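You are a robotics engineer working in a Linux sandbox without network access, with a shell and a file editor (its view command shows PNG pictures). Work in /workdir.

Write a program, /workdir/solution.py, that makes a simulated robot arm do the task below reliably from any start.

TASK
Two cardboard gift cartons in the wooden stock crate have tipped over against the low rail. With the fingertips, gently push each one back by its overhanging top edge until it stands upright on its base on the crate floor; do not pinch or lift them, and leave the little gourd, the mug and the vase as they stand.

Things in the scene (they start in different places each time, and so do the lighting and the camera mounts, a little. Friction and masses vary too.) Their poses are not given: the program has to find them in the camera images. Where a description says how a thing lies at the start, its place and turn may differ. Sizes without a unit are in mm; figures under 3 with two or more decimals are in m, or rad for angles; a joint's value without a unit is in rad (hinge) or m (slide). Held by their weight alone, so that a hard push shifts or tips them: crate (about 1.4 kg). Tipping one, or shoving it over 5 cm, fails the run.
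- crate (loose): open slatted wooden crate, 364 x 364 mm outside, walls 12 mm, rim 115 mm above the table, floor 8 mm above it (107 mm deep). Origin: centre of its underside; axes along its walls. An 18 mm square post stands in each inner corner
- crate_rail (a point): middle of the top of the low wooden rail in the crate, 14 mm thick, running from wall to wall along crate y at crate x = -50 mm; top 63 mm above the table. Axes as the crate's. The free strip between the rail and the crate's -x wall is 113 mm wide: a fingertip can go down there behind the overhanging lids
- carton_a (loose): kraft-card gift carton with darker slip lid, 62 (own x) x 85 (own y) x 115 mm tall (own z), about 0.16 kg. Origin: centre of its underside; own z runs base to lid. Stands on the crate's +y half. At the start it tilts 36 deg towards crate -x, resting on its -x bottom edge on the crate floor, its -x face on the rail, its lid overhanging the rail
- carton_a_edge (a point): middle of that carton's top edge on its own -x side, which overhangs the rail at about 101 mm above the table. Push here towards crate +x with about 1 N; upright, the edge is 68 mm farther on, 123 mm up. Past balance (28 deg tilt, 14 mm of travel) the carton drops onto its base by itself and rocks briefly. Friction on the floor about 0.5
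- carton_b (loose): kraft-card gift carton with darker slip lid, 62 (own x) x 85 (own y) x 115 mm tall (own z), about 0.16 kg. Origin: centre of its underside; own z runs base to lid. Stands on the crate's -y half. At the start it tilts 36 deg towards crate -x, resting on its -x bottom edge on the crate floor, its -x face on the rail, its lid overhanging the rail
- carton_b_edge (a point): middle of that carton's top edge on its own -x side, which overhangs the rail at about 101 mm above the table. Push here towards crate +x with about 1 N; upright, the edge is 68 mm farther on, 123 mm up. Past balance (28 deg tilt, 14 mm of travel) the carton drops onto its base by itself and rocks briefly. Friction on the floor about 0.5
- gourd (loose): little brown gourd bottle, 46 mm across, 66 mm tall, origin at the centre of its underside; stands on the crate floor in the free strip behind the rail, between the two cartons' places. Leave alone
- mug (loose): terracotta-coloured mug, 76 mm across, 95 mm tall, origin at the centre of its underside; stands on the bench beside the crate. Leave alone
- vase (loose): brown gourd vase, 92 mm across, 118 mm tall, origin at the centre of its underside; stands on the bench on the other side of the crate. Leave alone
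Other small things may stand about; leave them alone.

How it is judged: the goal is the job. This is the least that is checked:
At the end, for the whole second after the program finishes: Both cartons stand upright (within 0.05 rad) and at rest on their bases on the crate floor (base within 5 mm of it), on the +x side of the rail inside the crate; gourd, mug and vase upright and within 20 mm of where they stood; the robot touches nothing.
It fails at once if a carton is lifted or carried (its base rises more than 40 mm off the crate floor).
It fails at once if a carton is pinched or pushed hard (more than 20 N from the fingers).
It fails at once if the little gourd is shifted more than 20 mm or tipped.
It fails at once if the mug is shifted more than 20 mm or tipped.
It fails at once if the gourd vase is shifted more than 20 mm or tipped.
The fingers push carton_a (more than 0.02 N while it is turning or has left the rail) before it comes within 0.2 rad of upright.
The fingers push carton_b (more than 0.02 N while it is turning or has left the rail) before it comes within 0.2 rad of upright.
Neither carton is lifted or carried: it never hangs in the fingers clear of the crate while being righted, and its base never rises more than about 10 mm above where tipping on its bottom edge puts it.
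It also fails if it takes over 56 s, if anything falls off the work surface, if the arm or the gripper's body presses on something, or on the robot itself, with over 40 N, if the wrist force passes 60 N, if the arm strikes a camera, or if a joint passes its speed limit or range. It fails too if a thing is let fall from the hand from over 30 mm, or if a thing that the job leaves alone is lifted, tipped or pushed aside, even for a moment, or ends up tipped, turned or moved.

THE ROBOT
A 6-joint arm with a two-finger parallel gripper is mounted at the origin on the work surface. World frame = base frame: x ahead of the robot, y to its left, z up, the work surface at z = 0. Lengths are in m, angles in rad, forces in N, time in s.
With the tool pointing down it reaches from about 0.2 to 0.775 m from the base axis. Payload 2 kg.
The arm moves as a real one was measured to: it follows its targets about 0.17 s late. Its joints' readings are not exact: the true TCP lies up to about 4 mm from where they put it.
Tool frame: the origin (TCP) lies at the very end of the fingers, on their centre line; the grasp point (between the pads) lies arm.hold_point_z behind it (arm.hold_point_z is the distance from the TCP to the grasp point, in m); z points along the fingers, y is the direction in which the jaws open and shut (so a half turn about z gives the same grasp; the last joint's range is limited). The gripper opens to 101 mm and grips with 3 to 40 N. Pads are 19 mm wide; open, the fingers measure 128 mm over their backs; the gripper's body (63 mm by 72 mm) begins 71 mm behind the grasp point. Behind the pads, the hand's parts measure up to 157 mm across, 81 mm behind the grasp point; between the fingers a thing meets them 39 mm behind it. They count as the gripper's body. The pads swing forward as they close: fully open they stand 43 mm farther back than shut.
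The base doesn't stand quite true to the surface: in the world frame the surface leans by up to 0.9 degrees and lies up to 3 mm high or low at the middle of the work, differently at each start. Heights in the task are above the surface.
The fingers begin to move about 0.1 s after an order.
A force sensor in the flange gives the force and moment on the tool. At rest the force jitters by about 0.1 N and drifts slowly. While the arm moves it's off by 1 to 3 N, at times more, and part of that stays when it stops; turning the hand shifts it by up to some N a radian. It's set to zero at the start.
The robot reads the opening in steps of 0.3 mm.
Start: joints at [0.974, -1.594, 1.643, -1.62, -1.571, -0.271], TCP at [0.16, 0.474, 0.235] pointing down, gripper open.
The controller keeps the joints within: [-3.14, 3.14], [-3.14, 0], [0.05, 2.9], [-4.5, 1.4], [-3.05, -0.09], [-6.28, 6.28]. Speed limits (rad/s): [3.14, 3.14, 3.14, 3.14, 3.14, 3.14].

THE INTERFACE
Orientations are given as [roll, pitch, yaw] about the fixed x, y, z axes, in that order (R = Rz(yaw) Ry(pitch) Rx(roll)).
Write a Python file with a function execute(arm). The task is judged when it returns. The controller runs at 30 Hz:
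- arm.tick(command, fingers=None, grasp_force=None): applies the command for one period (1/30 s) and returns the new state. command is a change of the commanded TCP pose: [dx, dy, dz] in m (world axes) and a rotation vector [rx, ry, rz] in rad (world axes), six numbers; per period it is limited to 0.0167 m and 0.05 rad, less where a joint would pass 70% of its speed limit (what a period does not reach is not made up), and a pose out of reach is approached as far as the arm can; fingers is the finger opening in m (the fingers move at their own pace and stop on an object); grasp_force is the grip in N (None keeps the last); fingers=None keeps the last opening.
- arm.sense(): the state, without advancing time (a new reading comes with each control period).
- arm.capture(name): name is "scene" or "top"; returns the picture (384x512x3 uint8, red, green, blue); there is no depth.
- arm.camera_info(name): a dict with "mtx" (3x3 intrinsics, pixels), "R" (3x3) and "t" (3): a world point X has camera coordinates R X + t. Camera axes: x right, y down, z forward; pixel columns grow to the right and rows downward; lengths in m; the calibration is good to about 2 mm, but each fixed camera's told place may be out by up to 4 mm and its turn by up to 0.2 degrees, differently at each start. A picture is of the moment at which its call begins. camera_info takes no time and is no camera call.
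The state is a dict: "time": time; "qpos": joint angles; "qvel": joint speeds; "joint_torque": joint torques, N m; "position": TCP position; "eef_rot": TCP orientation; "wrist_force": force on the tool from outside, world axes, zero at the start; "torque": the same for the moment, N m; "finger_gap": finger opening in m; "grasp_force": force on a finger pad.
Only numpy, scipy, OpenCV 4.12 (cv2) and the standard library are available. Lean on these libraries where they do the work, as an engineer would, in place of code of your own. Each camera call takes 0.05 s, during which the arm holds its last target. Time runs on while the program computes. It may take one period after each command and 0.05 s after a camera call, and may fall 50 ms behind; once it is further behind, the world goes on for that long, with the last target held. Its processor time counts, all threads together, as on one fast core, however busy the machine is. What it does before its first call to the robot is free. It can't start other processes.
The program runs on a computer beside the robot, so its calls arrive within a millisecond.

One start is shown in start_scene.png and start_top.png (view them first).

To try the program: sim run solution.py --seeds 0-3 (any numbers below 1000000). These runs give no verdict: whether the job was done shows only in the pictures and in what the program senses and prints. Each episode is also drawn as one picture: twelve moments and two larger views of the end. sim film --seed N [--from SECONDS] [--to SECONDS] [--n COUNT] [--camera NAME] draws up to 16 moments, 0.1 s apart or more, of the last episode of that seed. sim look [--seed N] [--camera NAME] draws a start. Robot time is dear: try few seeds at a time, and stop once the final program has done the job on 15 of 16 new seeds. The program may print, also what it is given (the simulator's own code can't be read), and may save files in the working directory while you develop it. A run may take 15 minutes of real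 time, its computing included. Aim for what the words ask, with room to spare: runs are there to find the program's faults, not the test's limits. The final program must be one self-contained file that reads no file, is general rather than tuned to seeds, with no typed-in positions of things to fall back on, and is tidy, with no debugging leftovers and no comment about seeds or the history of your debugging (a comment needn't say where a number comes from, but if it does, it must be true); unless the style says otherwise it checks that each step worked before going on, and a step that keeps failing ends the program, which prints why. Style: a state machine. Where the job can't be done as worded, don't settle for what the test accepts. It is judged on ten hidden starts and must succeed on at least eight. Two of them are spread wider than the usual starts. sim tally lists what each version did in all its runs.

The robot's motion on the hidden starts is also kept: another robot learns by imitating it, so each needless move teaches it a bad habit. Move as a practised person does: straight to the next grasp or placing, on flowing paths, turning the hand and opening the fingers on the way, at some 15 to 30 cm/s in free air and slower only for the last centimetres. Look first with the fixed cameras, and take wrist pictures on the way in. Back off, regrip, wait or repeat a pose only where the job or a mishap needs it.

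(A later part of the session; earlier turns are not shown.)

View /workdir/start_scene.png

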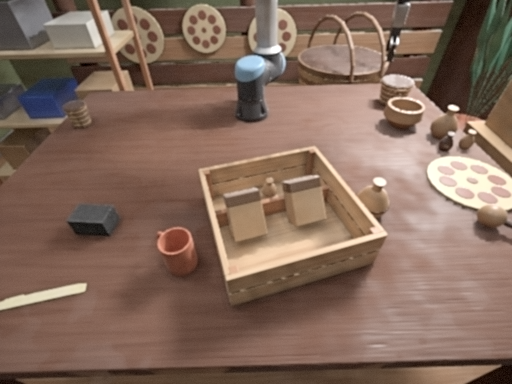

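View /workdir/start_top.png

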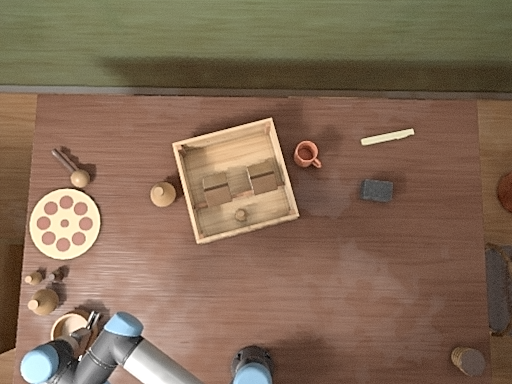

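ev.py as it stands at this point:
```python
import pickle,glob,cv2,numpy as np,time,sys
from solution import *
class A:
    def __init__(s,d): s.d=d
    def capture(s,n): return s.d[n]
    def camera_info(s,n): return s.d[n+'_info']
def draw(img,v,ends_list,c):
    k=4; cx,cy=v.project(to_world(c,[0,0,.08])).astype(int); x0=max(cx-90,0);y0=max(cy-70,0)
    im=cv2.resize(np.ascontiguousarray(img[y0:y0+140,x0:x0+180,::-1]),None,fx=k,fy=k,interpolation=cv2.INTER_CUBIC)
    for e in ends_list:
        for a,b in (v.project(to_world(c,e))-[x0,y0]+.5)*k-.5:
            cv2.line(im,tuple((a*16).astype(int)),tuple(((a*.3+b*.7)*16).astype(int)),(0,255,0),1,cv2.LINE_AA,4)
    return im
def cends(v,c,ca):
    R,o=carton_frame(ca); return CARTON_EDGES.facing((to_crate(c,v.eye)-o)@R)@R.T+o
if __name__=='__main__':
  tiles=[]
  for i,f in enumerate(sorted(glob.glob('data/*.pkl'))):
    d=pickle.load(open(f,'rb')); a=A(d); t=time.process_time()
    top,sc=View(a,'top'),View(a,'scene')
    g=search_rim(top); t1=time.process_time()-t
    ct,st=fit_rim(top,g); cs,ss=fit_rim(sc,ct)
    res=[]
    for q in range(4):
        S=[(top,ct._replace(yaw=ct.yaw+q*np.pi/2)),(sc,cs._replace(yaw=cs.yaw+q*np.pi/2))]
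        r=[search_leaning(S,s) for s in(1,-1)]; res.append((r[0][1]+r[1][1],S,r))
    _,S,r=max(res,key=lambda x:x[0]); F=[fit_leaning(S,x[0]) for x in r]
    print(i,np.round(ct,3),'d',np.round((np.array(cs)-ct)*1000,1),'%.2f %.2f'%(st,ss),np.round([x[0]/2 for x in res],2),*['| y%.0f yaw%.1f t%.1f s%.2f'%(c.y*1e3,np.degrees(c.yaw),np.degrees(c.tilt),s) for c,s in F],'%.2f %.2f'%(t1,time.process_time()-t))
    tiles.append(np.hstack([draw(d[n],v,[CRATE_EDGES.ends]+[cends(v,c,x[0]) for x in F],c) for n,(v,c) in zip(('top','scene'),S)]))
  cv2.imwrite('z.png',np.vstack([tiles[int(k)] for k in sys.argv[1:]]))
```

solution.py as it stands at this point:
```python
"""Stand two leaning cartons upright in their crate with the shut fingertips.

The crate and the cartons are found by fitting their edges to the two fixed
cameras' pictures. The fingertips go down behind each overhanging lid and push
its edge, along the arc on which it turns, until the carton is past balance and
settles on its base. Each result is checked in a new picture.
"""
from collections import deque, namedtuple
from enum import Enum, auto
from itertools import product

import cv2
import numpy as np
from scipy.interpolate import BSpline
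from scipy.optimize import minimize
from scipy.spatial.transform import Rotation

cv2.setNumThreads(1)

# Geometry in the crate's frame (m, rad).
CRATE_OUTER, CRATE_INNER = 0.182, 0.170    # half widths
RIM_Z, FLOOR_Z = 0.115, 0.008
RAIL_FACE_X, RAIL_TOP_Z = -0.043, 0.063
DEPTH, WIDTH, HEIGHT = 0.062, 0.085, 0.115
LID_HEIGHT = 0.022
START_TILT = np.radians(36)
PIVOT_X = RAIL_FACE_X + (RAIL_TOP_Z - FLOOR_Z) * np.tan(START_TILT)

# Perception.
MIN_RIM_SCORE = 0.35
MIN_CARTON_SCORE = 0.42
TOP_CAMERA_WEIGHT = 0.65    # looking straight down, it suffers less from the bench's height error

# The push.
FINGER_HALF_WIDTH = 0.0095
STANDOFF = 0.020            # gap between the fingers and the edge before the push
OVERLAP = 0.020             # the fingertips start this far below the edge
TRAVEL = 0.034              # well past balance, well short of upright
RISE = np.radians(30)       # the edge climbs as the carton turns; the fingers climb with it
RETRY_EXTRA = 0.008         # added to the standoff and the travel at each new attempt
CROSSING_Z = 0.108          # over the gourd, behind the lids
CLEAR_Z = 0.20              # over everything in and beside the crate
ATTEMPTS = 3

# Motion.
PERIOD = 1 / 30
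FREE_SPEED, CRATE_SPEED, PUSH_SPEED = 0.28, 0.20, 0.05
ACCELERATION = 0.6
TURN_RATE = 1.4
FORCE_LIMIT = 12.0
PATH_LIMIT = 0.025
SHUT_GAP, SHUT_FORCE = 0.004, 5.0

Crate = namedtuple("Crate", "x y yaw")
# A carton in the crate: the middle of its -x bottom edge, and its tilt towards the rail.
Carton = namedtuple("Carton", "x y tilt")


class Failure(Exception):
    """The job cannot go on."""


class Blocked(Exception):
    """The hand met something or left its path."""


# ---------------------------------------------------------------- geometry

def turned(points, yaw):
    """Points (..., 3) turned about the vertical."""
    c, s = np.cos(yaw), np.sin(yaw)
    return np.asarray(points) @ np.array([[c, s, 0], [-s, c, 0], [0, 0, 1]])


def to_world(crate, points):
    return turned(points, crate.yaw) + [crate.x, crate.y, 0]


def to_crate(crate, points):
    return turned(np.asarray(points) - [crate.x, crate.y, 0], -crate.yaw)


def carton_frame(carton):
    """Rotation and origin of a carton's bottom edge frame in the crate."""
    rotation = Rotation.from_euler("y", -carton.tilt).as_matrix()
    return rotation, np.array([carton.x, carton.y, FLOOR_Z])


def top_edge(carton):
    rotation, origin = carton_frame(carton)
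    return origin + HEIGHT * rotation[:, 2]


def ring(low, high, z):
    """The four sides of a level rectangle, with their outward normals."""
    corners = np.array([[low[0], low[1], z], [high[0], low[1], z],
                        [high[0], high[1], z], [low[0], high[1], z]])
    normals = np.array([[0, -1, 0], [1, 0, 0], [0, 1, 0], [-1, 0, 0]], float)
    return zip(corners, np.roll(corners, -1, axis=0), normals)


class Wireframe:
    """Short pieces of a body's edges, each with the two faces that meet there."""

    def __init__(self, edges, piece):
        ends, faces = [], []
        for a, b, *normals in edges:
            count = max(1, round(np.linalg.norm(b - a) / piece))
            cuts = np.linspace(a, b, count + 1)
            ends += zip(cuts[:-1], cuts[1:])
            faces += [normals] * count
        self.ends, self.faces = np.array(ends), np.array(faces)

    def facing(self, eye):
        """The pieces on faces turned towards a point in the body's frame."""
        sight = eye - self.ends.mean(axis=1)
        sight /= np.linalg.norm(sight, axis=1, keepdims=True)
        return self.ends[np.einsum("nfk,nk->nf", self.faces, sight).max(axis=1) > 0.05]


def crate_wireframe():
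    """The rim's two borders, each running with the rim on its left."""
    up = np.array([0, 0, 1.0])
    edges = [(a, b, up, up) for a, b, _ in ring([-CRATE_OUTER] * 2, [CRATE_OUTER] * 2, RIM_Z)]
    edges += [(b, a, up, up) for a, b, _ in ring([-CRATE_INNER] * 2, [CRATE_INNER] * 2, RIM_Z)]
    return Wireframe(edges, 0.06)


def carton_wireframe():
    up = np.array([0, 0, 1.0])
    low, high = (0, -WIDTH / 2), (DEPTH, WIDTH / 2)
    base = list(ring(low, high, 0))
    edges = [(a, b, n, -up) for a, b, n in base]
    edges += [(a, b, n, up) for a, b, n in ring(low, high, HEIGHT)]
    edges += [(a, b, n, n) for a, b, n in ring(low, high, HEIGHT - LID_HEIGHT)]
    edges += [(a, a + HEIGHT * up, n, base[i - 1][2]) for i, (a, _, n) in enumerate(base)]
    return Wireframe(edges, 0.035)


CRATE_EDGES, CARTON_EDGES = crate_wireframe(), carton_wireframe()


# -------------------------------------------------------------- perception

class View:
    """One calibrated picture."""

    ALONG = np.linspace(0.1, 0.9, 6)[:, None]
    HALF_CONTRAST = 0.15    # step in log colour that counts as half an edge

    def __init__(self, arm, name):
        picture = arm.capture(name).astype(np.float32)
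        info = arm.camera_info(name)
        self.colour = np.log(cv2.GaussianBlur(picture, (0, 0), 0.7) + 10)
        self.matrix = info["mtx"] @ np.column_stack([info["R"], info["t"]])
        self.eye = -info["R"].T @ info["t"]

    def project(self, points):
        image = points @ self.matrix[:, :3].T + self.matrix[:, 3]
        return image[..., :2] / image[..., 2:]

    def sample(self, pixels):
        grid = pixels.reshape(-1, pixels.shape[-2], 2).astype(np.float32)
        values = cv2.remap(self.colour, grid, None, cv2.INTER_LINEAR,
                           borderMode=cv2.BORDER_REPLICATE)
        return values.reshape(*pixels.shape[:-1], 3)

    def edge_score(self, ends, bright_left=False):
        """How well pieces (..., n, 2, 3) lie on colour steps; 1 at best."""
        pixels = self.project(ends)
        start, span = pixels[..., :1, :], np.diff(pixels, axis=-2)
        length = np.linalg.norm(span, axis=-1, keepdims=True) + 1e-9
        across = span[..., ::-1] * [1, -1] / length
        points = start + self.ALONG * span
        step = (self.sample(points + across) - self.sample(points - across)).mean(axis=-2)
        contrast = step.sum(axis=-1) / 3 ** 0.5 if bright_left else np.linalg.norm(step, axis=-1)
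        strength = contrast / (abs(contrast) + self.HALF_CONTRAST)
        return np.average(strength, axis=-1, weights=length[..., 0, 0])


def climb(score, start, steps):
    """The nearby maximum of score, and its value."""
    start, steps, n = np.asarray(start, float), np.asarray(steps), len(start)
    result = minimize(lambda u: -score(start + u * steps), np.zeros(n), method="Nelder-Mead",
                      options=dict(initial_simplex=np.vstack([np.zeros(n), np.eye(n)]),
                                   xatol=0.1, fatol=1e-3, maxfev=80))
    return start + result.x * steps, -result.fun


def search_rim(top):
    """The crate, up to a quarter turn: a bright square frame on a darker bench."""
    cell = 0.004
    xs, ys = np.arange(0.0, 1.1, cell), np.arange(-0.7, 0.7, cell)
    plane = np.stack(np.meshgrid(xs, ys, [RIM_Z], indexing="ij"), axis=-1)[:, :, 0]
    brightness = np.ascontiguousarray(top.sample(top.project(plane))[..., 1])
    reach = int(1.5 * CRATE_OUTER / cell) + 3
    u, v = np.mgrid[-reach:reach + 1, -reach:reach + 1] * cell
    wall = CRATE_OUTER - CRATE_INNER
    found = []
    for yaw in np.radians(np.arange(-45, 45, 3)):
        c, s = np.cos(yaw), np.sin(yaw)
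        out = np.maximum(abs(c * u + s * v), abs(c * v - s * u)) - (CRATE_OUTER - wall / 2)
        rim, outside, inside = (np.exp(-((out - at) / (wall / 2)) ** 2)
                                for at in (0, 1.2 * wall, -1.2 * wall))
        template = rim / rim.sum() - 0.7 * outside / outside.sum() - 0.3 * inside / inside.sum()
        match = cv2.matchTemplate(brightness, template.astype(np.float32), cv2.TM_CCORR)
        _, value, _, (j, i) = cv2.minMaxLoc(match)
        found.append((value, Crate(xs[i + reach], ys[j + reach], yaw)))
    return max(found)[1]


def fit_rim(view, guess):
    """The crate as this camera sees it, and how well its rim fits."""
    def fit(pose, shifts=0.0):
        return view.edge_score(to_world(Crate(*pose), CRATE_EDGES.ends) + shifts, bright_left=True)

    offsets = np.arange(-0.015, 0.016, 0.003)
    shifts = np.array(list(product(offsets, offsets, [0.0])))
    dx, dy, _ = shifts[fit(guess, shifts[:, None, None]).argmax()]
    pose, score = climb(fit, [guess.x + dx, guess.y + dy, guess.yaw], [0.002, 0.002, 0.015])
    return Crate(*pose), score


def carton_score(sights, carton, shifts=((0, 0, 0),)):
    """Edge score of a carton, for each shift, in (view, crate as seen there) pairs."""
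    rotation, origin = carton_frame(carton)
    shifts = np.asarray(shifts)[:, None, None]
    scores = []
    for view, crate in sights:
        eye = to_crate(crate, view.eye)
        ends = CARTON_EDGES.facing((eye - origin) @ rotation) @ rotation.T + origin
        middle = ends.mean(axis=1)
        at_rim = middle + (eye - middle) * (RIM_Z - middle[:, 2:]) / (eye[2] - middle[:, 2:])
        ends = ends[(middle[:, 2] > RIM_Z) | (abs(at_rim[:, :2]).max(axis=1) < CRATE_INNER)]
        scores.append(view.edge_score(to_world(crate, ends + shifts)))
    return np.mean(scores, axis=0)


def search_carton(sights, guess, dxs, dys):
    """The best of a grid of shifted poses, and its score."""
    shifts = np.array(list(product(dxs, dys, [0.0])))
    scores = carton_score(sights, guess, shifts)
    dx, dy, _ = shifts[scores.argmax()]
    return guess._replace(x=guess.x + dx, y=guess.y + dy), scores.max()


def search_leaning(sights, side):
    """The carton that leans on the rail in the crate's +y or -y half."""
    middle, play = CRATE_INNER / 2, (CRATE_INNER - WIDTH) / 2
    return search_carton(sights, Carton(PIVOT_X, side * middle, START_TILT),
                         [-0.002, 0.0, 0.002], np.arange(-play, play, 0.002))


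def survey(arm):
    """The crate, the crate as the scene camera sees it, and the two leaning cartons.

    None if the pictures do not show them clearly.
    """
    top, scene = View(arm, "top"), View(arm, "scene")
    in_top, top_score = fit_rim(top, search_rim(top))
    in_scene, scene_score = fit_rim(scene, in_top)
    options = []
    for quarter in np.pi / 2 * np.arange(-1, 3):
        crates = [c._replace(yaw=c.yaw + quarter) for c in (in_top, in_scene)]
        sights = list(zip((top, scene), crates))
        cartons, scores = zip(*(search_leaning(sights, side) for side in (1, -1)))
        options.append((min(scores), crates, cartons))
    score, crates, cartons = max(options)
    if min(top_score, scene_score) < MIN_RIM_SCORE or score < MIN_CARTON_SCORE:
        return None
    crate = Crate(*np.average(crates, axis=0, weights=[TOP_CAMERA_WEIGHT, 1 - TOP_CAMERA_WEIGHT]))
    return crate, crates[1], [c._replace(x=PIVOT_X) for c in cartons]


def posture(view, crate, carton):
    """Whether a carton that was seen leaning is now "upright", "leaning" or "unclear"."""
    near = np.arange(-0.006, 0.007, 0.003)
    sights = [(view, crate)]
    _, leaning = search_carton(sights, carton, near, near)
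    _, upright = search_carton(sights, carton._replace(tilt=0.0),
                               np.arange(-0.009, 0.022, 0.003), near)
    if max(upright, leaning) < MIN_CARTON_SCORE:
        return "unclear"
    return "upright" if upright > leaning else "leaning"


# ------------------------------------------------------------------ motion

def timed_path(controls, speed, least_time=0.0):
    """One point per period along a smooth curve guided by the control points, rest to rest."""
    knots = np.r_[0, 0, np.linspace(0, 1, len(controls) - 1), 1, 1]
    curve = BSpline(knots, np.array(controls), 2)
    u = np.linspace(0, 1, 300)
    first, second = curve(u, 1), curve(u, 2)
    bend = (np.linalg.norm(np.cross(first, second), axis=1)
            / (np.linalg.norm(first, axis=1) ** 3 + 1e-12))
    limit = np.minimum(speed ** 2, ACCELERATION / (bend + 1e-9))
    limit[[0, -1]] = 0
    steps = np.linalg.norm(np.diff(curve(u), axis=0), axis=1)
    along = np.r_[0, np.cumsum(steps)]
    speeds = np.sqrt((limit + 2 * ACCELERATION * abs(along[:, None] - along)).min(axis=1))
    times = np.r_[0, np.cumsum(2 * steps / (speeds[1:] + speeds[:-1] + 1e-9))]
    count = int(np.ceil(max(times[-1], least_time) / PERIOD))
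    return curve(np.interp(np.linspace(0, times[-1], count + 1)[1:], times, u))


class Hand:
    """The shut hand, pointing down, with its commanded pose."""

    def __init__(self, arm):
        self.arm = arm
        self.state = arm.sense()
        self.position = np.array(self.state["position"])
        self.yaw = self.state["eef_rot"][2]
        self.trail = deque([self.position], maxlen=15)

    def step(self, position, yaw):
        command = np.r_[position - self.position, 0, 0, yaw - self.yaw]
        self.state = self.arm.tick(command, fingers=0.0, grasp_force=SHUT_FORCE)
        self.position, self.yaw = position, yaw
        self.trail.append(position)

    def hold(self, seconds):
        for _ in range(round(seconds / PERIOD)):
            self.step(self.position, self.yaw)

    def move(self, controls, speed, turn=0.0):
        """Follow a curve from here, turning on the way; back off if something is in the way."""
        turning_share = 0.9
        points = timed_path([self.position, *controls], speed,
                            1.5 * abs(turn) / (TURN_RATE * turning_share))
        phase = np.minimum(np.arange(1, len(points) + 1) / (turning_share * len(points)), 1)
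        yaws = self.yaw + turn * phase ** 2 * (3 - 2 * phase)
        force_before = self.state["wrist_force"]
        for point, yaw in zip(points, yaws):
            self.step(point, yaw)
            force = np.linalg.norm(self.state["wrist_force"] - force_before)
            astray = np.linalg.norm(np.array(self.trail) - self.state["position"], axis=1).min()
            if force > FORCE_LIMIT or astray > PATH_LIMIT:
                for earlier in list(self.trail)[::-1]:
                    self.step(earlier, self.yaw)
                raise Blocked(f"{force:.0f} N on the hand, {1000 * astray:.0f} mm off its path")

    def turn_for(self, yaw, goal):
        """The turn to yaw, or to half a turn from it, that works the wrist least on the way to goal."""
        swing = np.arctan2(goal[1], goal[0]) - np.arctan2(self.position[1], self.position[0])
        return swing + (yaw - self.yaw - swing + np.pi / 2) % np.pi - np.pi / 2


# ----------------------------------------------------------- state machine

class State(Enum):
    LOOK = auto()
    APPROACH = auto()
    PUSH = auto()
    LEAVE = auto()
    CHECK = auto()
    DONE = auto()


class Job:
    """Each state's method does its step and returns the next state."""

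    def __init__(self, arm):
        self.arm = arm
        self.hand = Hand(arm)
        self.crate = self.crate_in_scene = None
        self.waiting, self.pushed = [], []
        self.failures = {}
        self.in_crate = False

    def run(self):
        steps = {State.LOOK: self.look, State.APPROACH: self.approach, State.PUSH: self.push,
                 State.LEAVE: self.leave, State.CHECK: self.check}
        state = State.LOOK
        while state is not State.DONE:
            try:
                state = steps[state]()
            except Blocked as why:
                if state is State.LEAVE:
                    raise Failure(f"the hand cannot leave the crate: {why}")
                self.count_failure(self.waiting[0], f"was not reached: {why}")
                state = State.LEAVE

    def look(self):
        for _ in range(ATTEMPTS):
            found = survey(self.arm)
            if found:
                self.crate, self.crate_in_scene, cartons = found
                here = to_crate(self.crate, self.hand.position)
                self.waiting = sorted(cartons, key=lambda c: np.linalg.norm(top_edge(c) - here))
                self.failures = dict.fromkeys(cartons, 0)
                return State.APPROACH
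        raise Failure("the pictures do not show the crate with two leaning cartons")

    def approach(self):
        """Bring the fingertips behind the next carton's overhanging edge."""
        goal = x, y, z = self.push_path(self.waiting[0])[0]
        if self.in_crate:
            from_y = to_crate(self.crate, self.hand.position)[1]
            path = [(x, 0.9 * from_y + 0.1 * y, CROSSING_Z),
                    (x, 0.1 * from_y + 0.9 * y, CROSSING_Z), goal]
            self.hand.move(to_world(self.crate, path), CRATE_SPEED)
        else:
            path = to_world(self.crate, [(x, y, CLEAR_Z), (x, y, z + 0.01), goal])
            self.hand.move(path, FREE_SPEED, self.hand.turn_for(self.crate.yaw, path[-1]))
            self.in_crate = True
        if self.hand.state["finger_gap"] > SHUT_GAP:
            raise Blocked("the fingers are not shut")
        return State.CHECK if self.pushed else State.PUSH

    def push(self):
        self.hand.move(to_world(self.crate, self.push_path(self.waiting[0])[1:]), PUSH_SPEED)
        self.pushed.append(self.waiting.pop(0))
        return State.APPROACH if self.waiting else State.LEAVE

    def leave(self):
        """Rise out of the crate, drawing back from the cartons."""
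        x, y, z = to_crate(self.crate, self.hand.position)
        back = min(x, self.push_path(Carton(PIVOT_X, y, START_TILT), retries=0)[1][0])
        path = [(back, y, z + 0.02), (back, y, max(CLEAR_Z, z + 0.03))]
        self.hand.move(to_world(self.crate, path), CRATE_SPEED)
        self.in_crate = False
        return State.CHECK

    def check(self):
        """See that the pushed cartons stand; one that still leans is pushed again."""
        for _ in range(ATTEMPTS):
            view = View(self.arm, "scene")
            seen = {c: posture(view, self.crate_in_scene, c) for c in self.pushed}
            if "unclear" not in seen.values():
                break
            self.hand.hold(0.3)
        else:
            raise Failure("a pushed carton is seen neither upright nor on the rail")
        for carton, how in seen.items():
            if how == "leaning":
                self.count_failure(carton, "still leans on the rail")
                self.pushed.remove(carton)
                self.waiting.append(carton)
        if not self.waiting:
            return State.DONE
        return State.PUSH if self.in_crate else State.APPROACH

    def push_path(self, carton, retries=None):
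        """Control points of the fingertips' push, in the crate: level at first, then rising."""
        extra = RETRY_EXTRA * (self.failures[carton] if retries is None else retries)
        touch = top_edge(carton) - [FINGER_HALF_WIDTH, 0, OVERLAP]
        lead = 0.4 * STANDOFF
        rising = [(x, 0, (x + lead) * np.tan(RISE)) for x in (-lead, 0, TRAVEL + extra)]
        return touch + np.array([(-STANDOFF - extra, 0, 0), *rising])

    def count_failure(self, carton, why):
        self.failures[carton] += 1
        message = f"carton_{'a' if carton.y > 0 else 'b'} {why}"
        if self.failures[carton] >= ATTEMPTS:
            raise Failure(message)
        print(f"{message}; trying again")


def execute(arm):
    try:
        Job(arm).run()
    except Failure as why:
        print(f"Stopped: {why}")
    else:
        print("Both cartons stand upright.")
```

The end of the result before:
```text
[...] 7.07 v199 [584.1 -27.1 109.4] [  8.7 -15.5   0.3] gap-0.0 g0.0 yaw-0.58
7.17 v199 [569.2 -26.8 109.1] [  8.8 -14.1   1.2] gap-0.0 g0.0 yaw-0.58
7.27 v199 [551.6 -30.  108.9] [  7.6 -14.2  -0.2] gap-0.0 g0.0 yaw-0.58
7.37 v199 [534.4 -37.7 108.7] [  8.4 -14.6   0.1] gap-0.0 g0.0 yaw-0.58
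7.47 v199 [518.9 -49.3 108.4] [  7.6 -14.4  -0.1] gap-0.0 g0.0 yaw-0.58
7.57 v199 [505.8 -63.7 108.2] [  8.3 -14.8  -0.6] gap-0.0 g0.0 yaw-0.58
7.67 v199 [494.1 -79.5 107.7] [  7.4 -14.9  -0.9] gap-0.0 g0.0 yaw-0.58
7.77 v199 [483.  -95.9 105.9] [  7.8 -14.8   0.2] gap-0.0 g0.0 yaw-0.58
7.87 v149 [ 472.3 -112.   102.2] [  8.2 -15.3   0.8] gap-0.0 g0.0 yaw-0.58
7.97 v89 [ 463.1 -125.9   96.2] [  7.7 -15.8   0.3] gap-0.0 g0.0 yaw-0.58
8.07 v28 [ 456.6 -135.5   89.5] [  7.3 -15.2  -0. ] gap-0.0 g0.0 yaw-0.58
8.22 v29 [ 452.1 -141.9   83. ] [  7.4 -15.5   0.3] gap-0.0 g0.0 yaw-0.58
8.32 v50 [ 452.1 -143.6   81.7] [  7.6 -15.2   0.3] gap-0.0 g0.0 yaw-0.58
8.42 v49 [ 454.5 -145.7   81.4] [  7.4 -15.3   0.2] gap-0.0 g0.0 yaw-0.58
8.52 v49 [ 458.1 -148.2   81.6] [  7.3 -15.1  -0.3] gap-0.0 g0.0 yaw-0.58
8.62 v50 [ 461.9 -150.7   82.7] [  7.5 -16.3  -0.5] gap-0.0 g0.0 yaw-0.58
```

```bash
cd /workdir; python3 - <<'E'
s=open('solution.py').read()
s=s.replace('''        force_before = self.state["wrist_force"]
''','')
s=s.replace('''self.state["wrist_force"] - force_before)''','''self.forces[-1] - self.forces[0])''')
s=s.replace('''        self.trail = deque([self.position], maxlen=15)
''','''        self.trail = deque([self.position], maxlen=15)
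        # The force reading shifts as the hand turns, so only a quick change means contact.
        self.forces = deque([self.state["wrist_force"]], maxlen=10)
''')
s=s.replace('''        self.trail.append(position)
''','''        self.trail.append(position)
        self.forces.append(self.state["wrist_force"])
''')
s=s.replace("[(x, y, CLEAR_Z), (x, y, z + 0.01), goal]","[(x, y, CLEAR_Z), goal]").replace("CLEAR_Z = 0.20 ","CLEAR_Z = 0.21 ")
s=s.replace("goal = x, y, z = self.push_path","goal = x, y, _ = self.push_path")
open('solution.py','w').write(s)
E
sim film --seed 1 --from 5.3 --to 7.6 --n 16 --camera scene
```

```text
picture: /workdir/pics/part_0_1.png
```

View /workdir/pics/part_0_1.png

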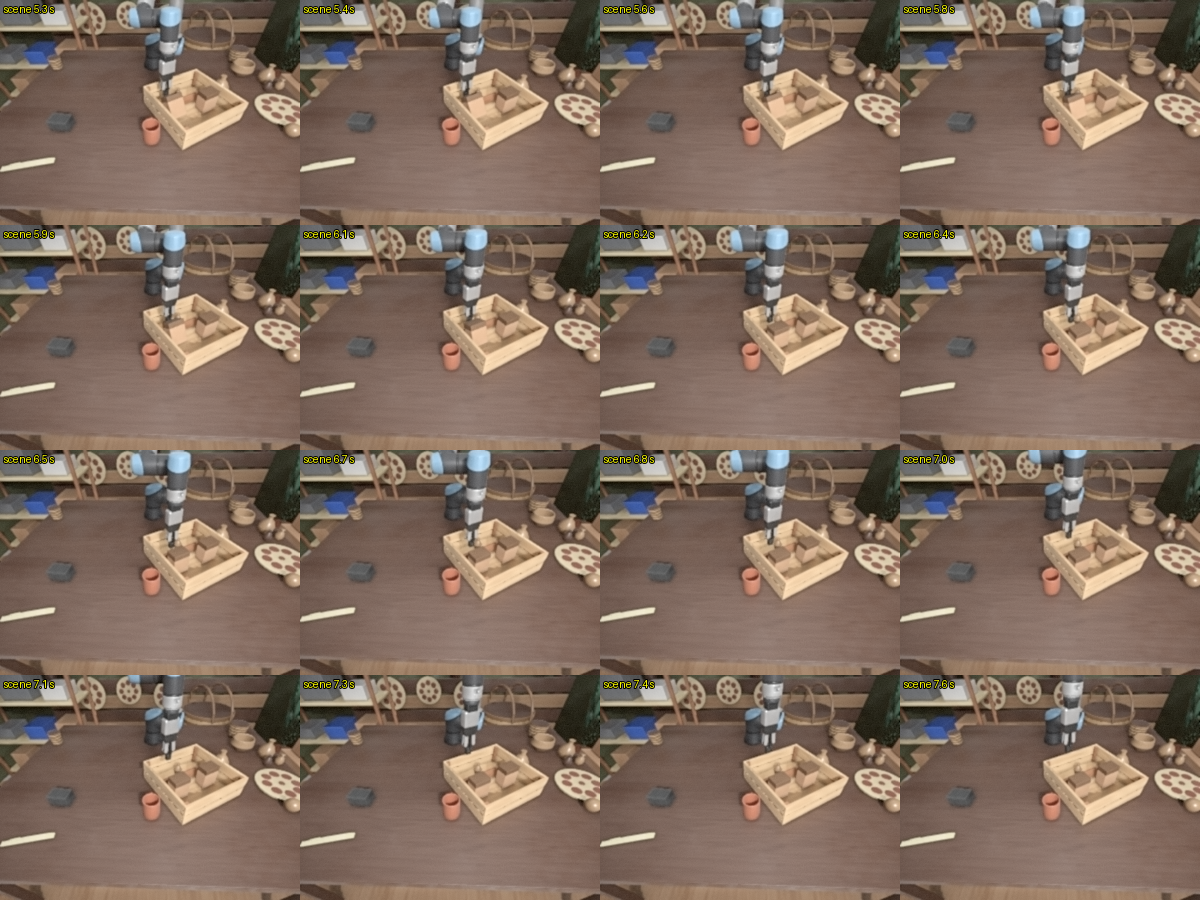

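```bash
cd /workdir; cat solution.py tail.py > dev_rock.py; cat >> dev_rock.py <<'E'
_leave=Job.leave
def _l(self):
    for _ in range(40): self.arm.capture('scene')
    return _leave(self)
Job.leave=_l
E
cat solution.py tail.py > dev_short.py; cat >> dev_short.py <<'E'
_pp=Job.push_path
def _q(self,c,retries=None):
    p=_pp(self,c,retries)
    if retries is None and self.failures[c]==0: p[-1]=p[-2]+[.001,0,0]
    return p
Job.push_path=_q
E
sim run dev_rock.py --seeds 3; sim run dev_short.py --seeds 8
cat > rock.py <<'E'
import pickle,glob,numpy as np,cv2
d=pickle.load(open(sorted(glob.glob('runs/*.pkl'))[2],'rb'))
P=[(t,p) for t,n,p in d['pics'] if n=='scene'][2:42]
f=lambda p:cv2.GaussianBlur(p[150:205,195:250].astype(np.float32),(0,0),1)
for t,p in P: print('%.2f:%.1f'%(t,np.abs(f(p)-f(P[-1][1])).max()),end='  ')
print([round(s['time'],2) for c,s in d['log'] if s['grasp_force']>0.02])
T=[cv2.resize(p[120:220,180:280,::-1],None,fx=3,fy=3,interpolation=cv2.INTER_CUBIC) for t,p in P[:20]]
cv2.imwrite('z.png',np.vstack([np.hstack(T[i:i+5]) for i in range(0,20,5)]))
E
python3 rock.py
```

View /workdir/z.png

```text
seed 3: ran (11.23 s, 0.15 s of it while the program computed)
  peaks (forces smoothed over 0.04 s; joint_speed as a share of its limit): {'wrist_N': 0.78, 'joint_speed': 0.25}
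  printed:
    upright lean 0.43 up 0.65 dx 3 dy 0
    upright lean 0.42 up 0.63 dx 3 dy 0
    upright lean 0.47 up 0.67 dx 3 dy 0
    Both cartons stand upright.
    T 9.62 first tick 0.22 maxF 3.8 gaps [(5.28, 0.08), (6.63, 2.03)]
seed 3 drawn, picture: /workdir/pics/film_15_3.png
1 run
seed 8: ran (13.54 s, 0.09 s of it while the program computed)
  peaks (forces smoothed over 0.04 s; joint_speed as a share of its limit): {'wrist_N': 0.79, 'joint_speed': 0.2}
  printed:
    leaning lean 0.64 up 0.32 dx 3 dy -3
    carton_a still leans on the rail; trying again
    leaning lean 0.65 up 0.38 dx 3 dy -6
    carton_b still leans on the rail; trying again
    upright lean 0.33 up 0.58 dx 0 dy 0
    upright lean 0.34 up 0.59 dx 3 dy 0
    upright lean 0.40 up 0.56 dx 0 dy -3
    Both cartons stand upright.
    T 11.99 first tick 0.23 maxF 9.2 gaps [(4.36, 0.08), (6.24, 0.08), (9.32, 0.08)]
seed 8 drawn, picture: /workdir/pics/film_16_8.png
1 run
6.63:50.7  6.68:23.8  6.73:51.7  6.78:43.9  6.83:34.7  6.88:21.2  6.93:23.8  6.98:20.8  7.03:11.8  7.08:13.2  7.13:11.0  7.18:11.6  7.23:2.8  7.28:2.5  7.33:3.4  7.38:3.7  7.43:1.9  7.48:11.4  7.53:2.2  7.58:2.9  7.63:2.3  7.68:2.2  7.73:2.3  7.78:2.3  7.83:2.1  7.88:2.8  7.93:2.0  7.98:2.2  8.03:2.9  8.08:2.6  8.13:2.3  8.18:2.2  8.23:2.1  8.28:2.6  8.33:2.1  8.38:2.2  8.43:2.4  8.48:2.6  8.53:3.7  8.58:0.0  [3.15, 3.18, 3.22, 3.25, 3.28, 3.32, 3.35, 3.38, 5.9, 5.93, 5.97, 6.0, 6.03, 6.07, 6.1, 6.13]
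```

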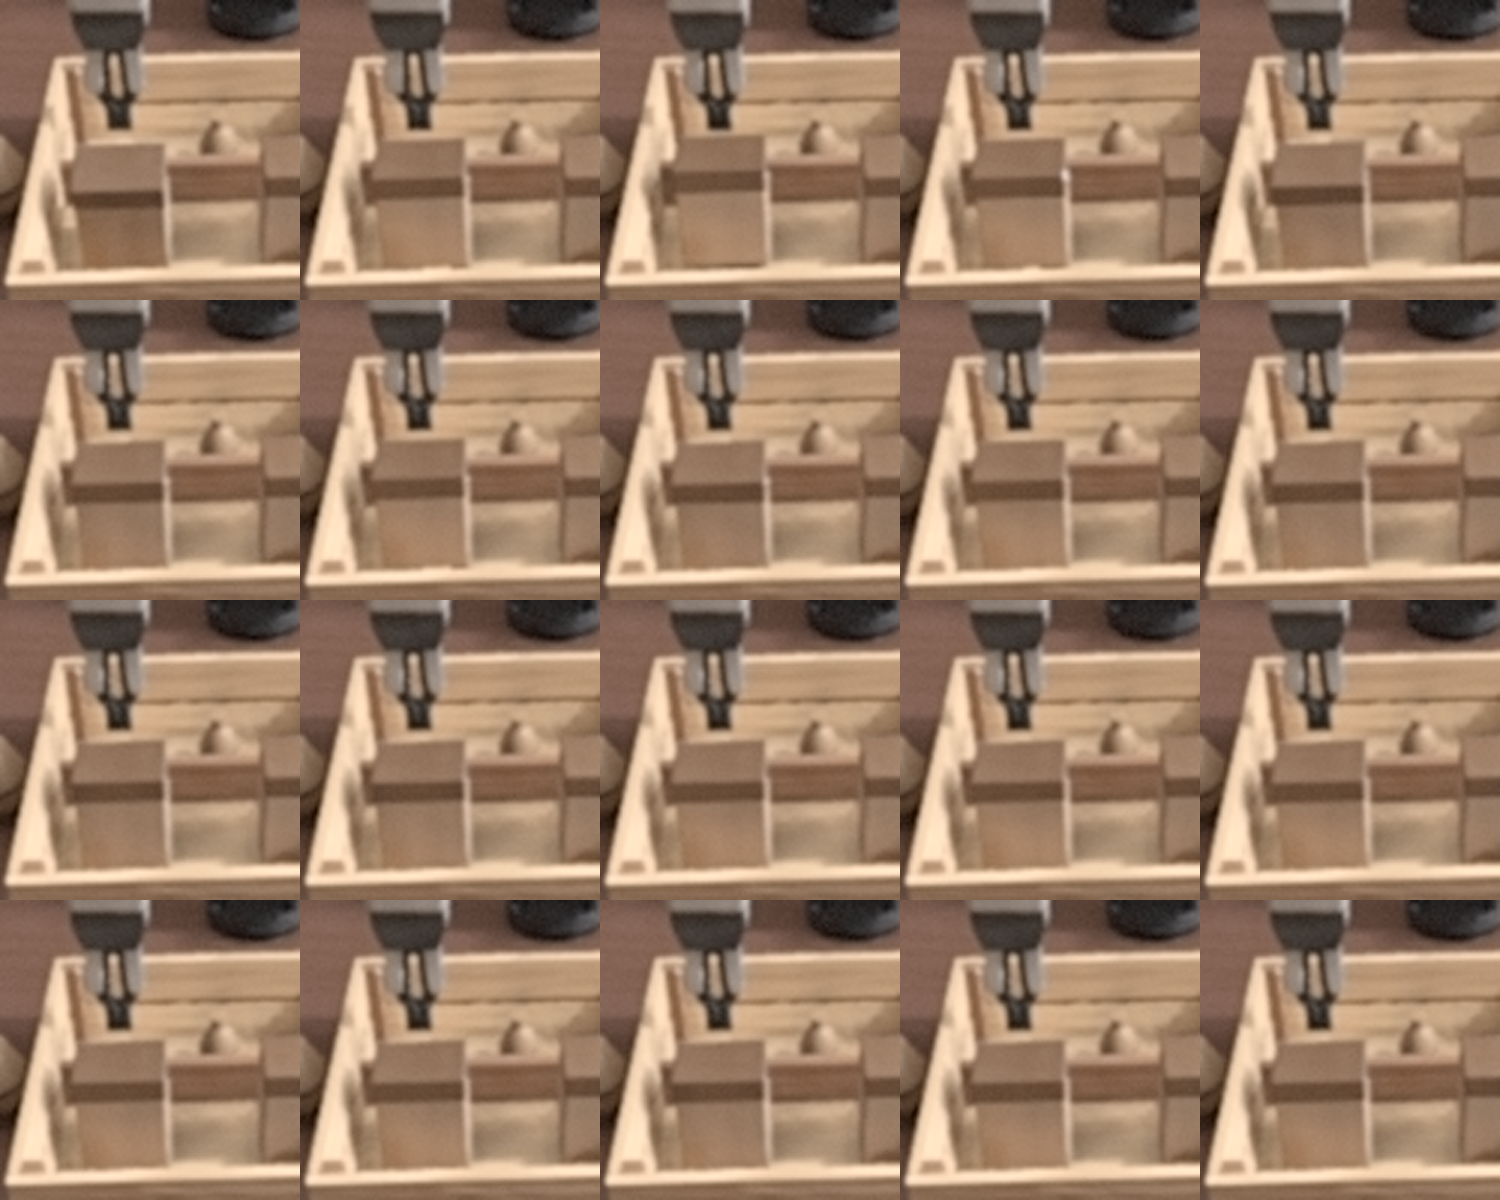

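```bash
cd /workdir; python3 - <<'E'
s=open('solution.py').read()
a=s.index("        back = min(x, self.push_path"); b=s.index("        self.in_crate = False\n        return State.CHECK")
s=s[:a]+'''        path = [(x - STANDOFF, y, z + 0.02), (x - STANDOFF, y, max(CLEAR_Z, z + 0.04))]
        self.hand.move(to_world(self.crate, path), CRATE_SPEED)
        self.hand.hold(SETTLE_TIME)
'''+s[b:]
s=s.replace("def push_path(self, carton, retries=None)","def push_path(self, carton)").replace("(self.failures[carton] if retries is None else retries)","self.failures[carton]")
s=s.replace("self.hand.hold(0.3)","self.hand.hold(SETTLE_TIME)")
s=s.replace("ATTEMPTS = 3\n","SETTLE_TIME = 0.4           # for the arm to stop and a carton to finish rocking\nATTEMPTS = 3\n")
s=s.replace("MIN_RIM_SCORE = 0.35\nMIN_CARTON_SCORE = 0.42\n","MIN_RIM_SCORE = 0.30\nMIN_CARTON_SCORE = 0.40\nMIN_SCORE_LEAD = 0.04       # of one posture over the other\n")
s=s.replace("    if max(upright, leaning) < MIN_CARTON_SCORE:","    if max(upright, leaning) < MIN_CARTON_SCORE or abs(upright - leaning) < MIN_SCORE_LEAD:")
open('solution.py','w').write(s)
E
cat > stress.py <<'E'
import pickle,glob,copy,numpy as np,cv2
from solution import *
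class A:
    def __init__(s,d): s.d=d
    def capture(s,n): return s.d[n]
    def camera_info(s,n): return s.d[n+'_info']
rng=np.random.default_rng(0)
def edges(f): return np.array([to_world(f[0],top_edge(c)) for c in f[2]])
for i,f in enumerate(sorted(glob.glob('data/*.pkl'))):
    d=pickle.load(open(f,'rb')); f0=survey(A(d)); e0=edges(f0); out=[]
    v=View(A(d),'scene'); ps=[posture(v,f0[1],c) for c in f0[2]]
    for mode in ('rot','rot','rot','dim','bright','flat','occl','cal'):
        e=copy.deepcopy(d); ref=e0
        if mode=='rot':
            a=rng.uniform(-3,3); R=Rotation.from_euler('z',a).as_matrix(); c=np.array([f0[0].x,f0[0].y,0]); c2=c+np.r_[rng.uniform(-.1,.1,2),0]
            for n in('top','scene'):
                I=e[n+'_info']; I['t']=I['t']+I['R']@(c-R.T@c2); I['R']=I['R']@R.T
            ref=(e0-c)@R.T+c2
        for n in('top','scene'):
            p=e[n].astype(float)
            if mode=='dim': p=p*.45+rng.normal(0,4,p.shape)
            if mode=='bright': p=p*1.45
            if mode=='flat': p=p*.65+50
            if mode=='cal' and n=='scene': e[n+'_info']['t']=e[n+'_info']['t']+rng.uniform(-.004,.004,3)
            e[n]=p.clip(0,255).astype(np.uint8)
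        if mode=='occl':
            px=View(A(d),'top').project(to_world(f0[0],np.array([-.18,.18,.115]))); cv2.circle(e['top'],tuple(px.astype(int)),32,(150,190,230),-1)
        g=survey(A(e)); out.append(mode+(':none' if g is None else ':%.1f'%(1e3*np.linalg.norm(edges(g)-ref,axis=1).max())))
    print(i,ps,*out)
E
python3 stress.py
cat >> tail.py <<'E'
    g=np.array([x[1]['grasp_force'] for x in s.log]); P=np.array([x[1]['position'] for x in s.log]); J=_J[-1]
    on=np.flatnonzero(g>0.02); groups=np.split(on,np.flatnonzero(np.diff(on)>10)+1)
    for k in groups:
        a,b=to_crate(J.crate,P[k[0]]),to_crate(J.crate,P[k[-1]])
        print('contact err %.1f mm z %.0f, lasted %.1f mm, pad %.2f N'%((a[0]+FINGER_HALF_WIDTH+.0706)*1e3,a[2]*1e3,(b[0]-a[0])*1e3,g[k].max()))
    print('crate',np.round(J.crate,2),'max quick dF %.1f'%np.linalg.norm(F[9:]-F[:-9],axis=1).max())
_J=[]; _run=Job.run
def _r(self): _J.append(self); return _run(self)
Job.run=_r
E
cat solution.py tail.py > dev.py; sim run dev.py --seeds 20-23
```

```text
0 ['leaning', 'leaning'] rot:0.2 rot:0.2 rot:0.1 dim:4.0 bright:5.0 flat:5.2 occl:4.1 cal:0.5
1 ['leaning', 'leaning'] rot:0.1 rot:0.0 rot:0.1 dim:0.1 bright:0.5 flat:0.2 occl:0.1 cal:1.7
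2 ['leaning', 'leaning'] rot:0.2 rot:0.2 rot:0.1 dim:0.3 bright:1.4 flat:0.7 occl:0.5 cal:1.5
3 ['leaning', 'leaning'] rot:0.1 rot:0.1 rot:0.2 dim:0.2 bright:1.1 flat:1.7 occl:0.4 cal:1.4
4 ['leaning', 'leaning'] rot:0.2 rot:0.1 rot:0.1 dim:0.2 bright:1.2 flat:0.2 occl:0.5 cal:1.2
5 ['leaning', 'leaning'] rot:0.2 rot:0.1 rot:0.1 dim:0.0 bright:1.1 flat:0.4 occl:0.3 cal:1.0
6 ['leaning', 'leaning'] rot:0.1 rot:0.1 rot:0.2 dim:0.2 bright:0.2 flat:0.1 occl:0.1 cal:2.2
7 ['leaning', 'leaning'] rot:0.2 rot:0.3 rot:0.2 dim:0.4 bright:0.2 flat:0.1 occl:0.4 cal:0.8
8 ['leaning', 'leaning'] rot:0.2 rot:0.3 rot:0.1 dim:0.2 bright:2.5 flat:0.2 occl:0.1 cal:1.2
9 ['leaning', 'leaning'] rot:0.1 rot:0.1 rot:0.2 dim:0.2 bright:0.2 flat:0.2 occl:0.1 cal:1.2
10 ['leaning', 'leaning'] rot:0.0 rot:0.1 rot:0.1 dim:0.2 bright:2.9 flat:0.4 occl:0.3 cal:1.6
11 ['leaning', 'leaning'] rot:0.2 rot:0.2 rot:0.1 dim:0.1 bright:1.2 flat:0.1 occl:0.4 cal:2.4
seed 20: ran (9.68 s, 0.1 s of it while the program computed)
  peaks (forces smoothed over 0.04 s; joint_speed as a share of its limit): {'wrist_N': 0.77, 'joint_speed': 0.23}
  printed:
    upright lean 0.42 up 0.67 dx 3 dy 0
    upright lean 0.42 up 0.66 dx 3 dy 0
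    upright lean 0.44 up 0.65 dx 0 dy 3
    Both cartons stand upright.
    T 8.13 first tick 0.23 maxF 10.7 gaps [(5.43, 0.08)]
    contact err -2.6 mm z 85, lasted 10.1 mm, pad 0.25 N
    contact err -2.6 mm z 85, lasted 10.1 mm, pad 0.27 N
    crate [ 0.55 -0.06  0.02] max quick dF 4.5
seed 21: ran (9.84 s, 0.09 s of it while the program computed)
  peaks (forces smoothed over 0.04 s; joint_speed as a share of its limit): {'wrist_N': 0.79, 'joint_speed': 0.2}
  printed:
    upright lean 0.48 up 0.65 dx 3 dy 0
    upright lean 0.47 up 0.66 dx 3 dy 0
    upright lean 0.37 up 0.69 dx 3 dy 6
    Both cartons stand upright.
    T 8.29 first tick 0.23 maxF 4.4 gaps [(5.59, 0.08)]
    contact err -2.6 mm z 84, lasted 10.1 mm, pad 0.25 N
    contact err -4.1 mm z 84, lasted 11.6 mm, pad 0.33 N
    crate [ 0.6  -0.05 -0.49] max quick dF 3.2
seed 22: ran (9.88 s, 0.1 s of it while the program computed)
  peaks (forces smoothed over 0.04 s; joint_speed as a share of its limit): {'wrist_N': 0.79, 'joint_speed': 0.21}
  printed:
    upright lean 0.36 up 0.58 dx 3 dy 0
    upright lean 0.33 up 0.55 dx 3 dy 0
    upright lean 0.42 up 0.67 dx 3 dy 0
    Both cartons stand upright.
    T 8.33 first tick 0.23 maxF 4.4 gaps [(5.63, 0.08)]
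    contact err 0.3 mm z 86, lasted 10.1 mm, pad 0.25 N
    contact err 0.3 mm z 86, lasted 11.5 mm, pad 0.28 N
    crate [ 0.65 -0.04  0.18] max quick dF 3.5
seed 23: ran (9.82 s, 0.1 s of it while the program computed)
  peaks (forces smoothed over 0.04 s; joint_speed as a share of its limit): {'wrist_N': 0.81, 'joint_speed': 0.2}
  printed:
    upright lean 0.42 up 0.64 dx 3 dy 0
    upright lean 0.43 up 0.63 dx 3 dy 3
    upright lean 0.36 up 0.66 dx 3 dy 3
    Both cartons stand upright.
    T 8.27 first tick 0.23 maxF 13.5 gaps [(5.57, 0.08)]
    contact err -2.6 mm z 85, lasted 10.1 mm, pad 0.13 N
    contact err -2.6 mm z 85, lasted 11.5 mm, pad 0.33 N
    crate [ 0.61 -0.03 -0.47] max quick dF 4.5
seed 20 drawn, picture: /workdir/pics/film_20_20.png
seed 21 drawn, picture: /workdir/pics/film_20_21.png
seed 22 drawn, picture: /workdir/pics/film_20_22.png
seed 23 drawn, picture: /workdir/pics/film_20_23.png
4 run
```

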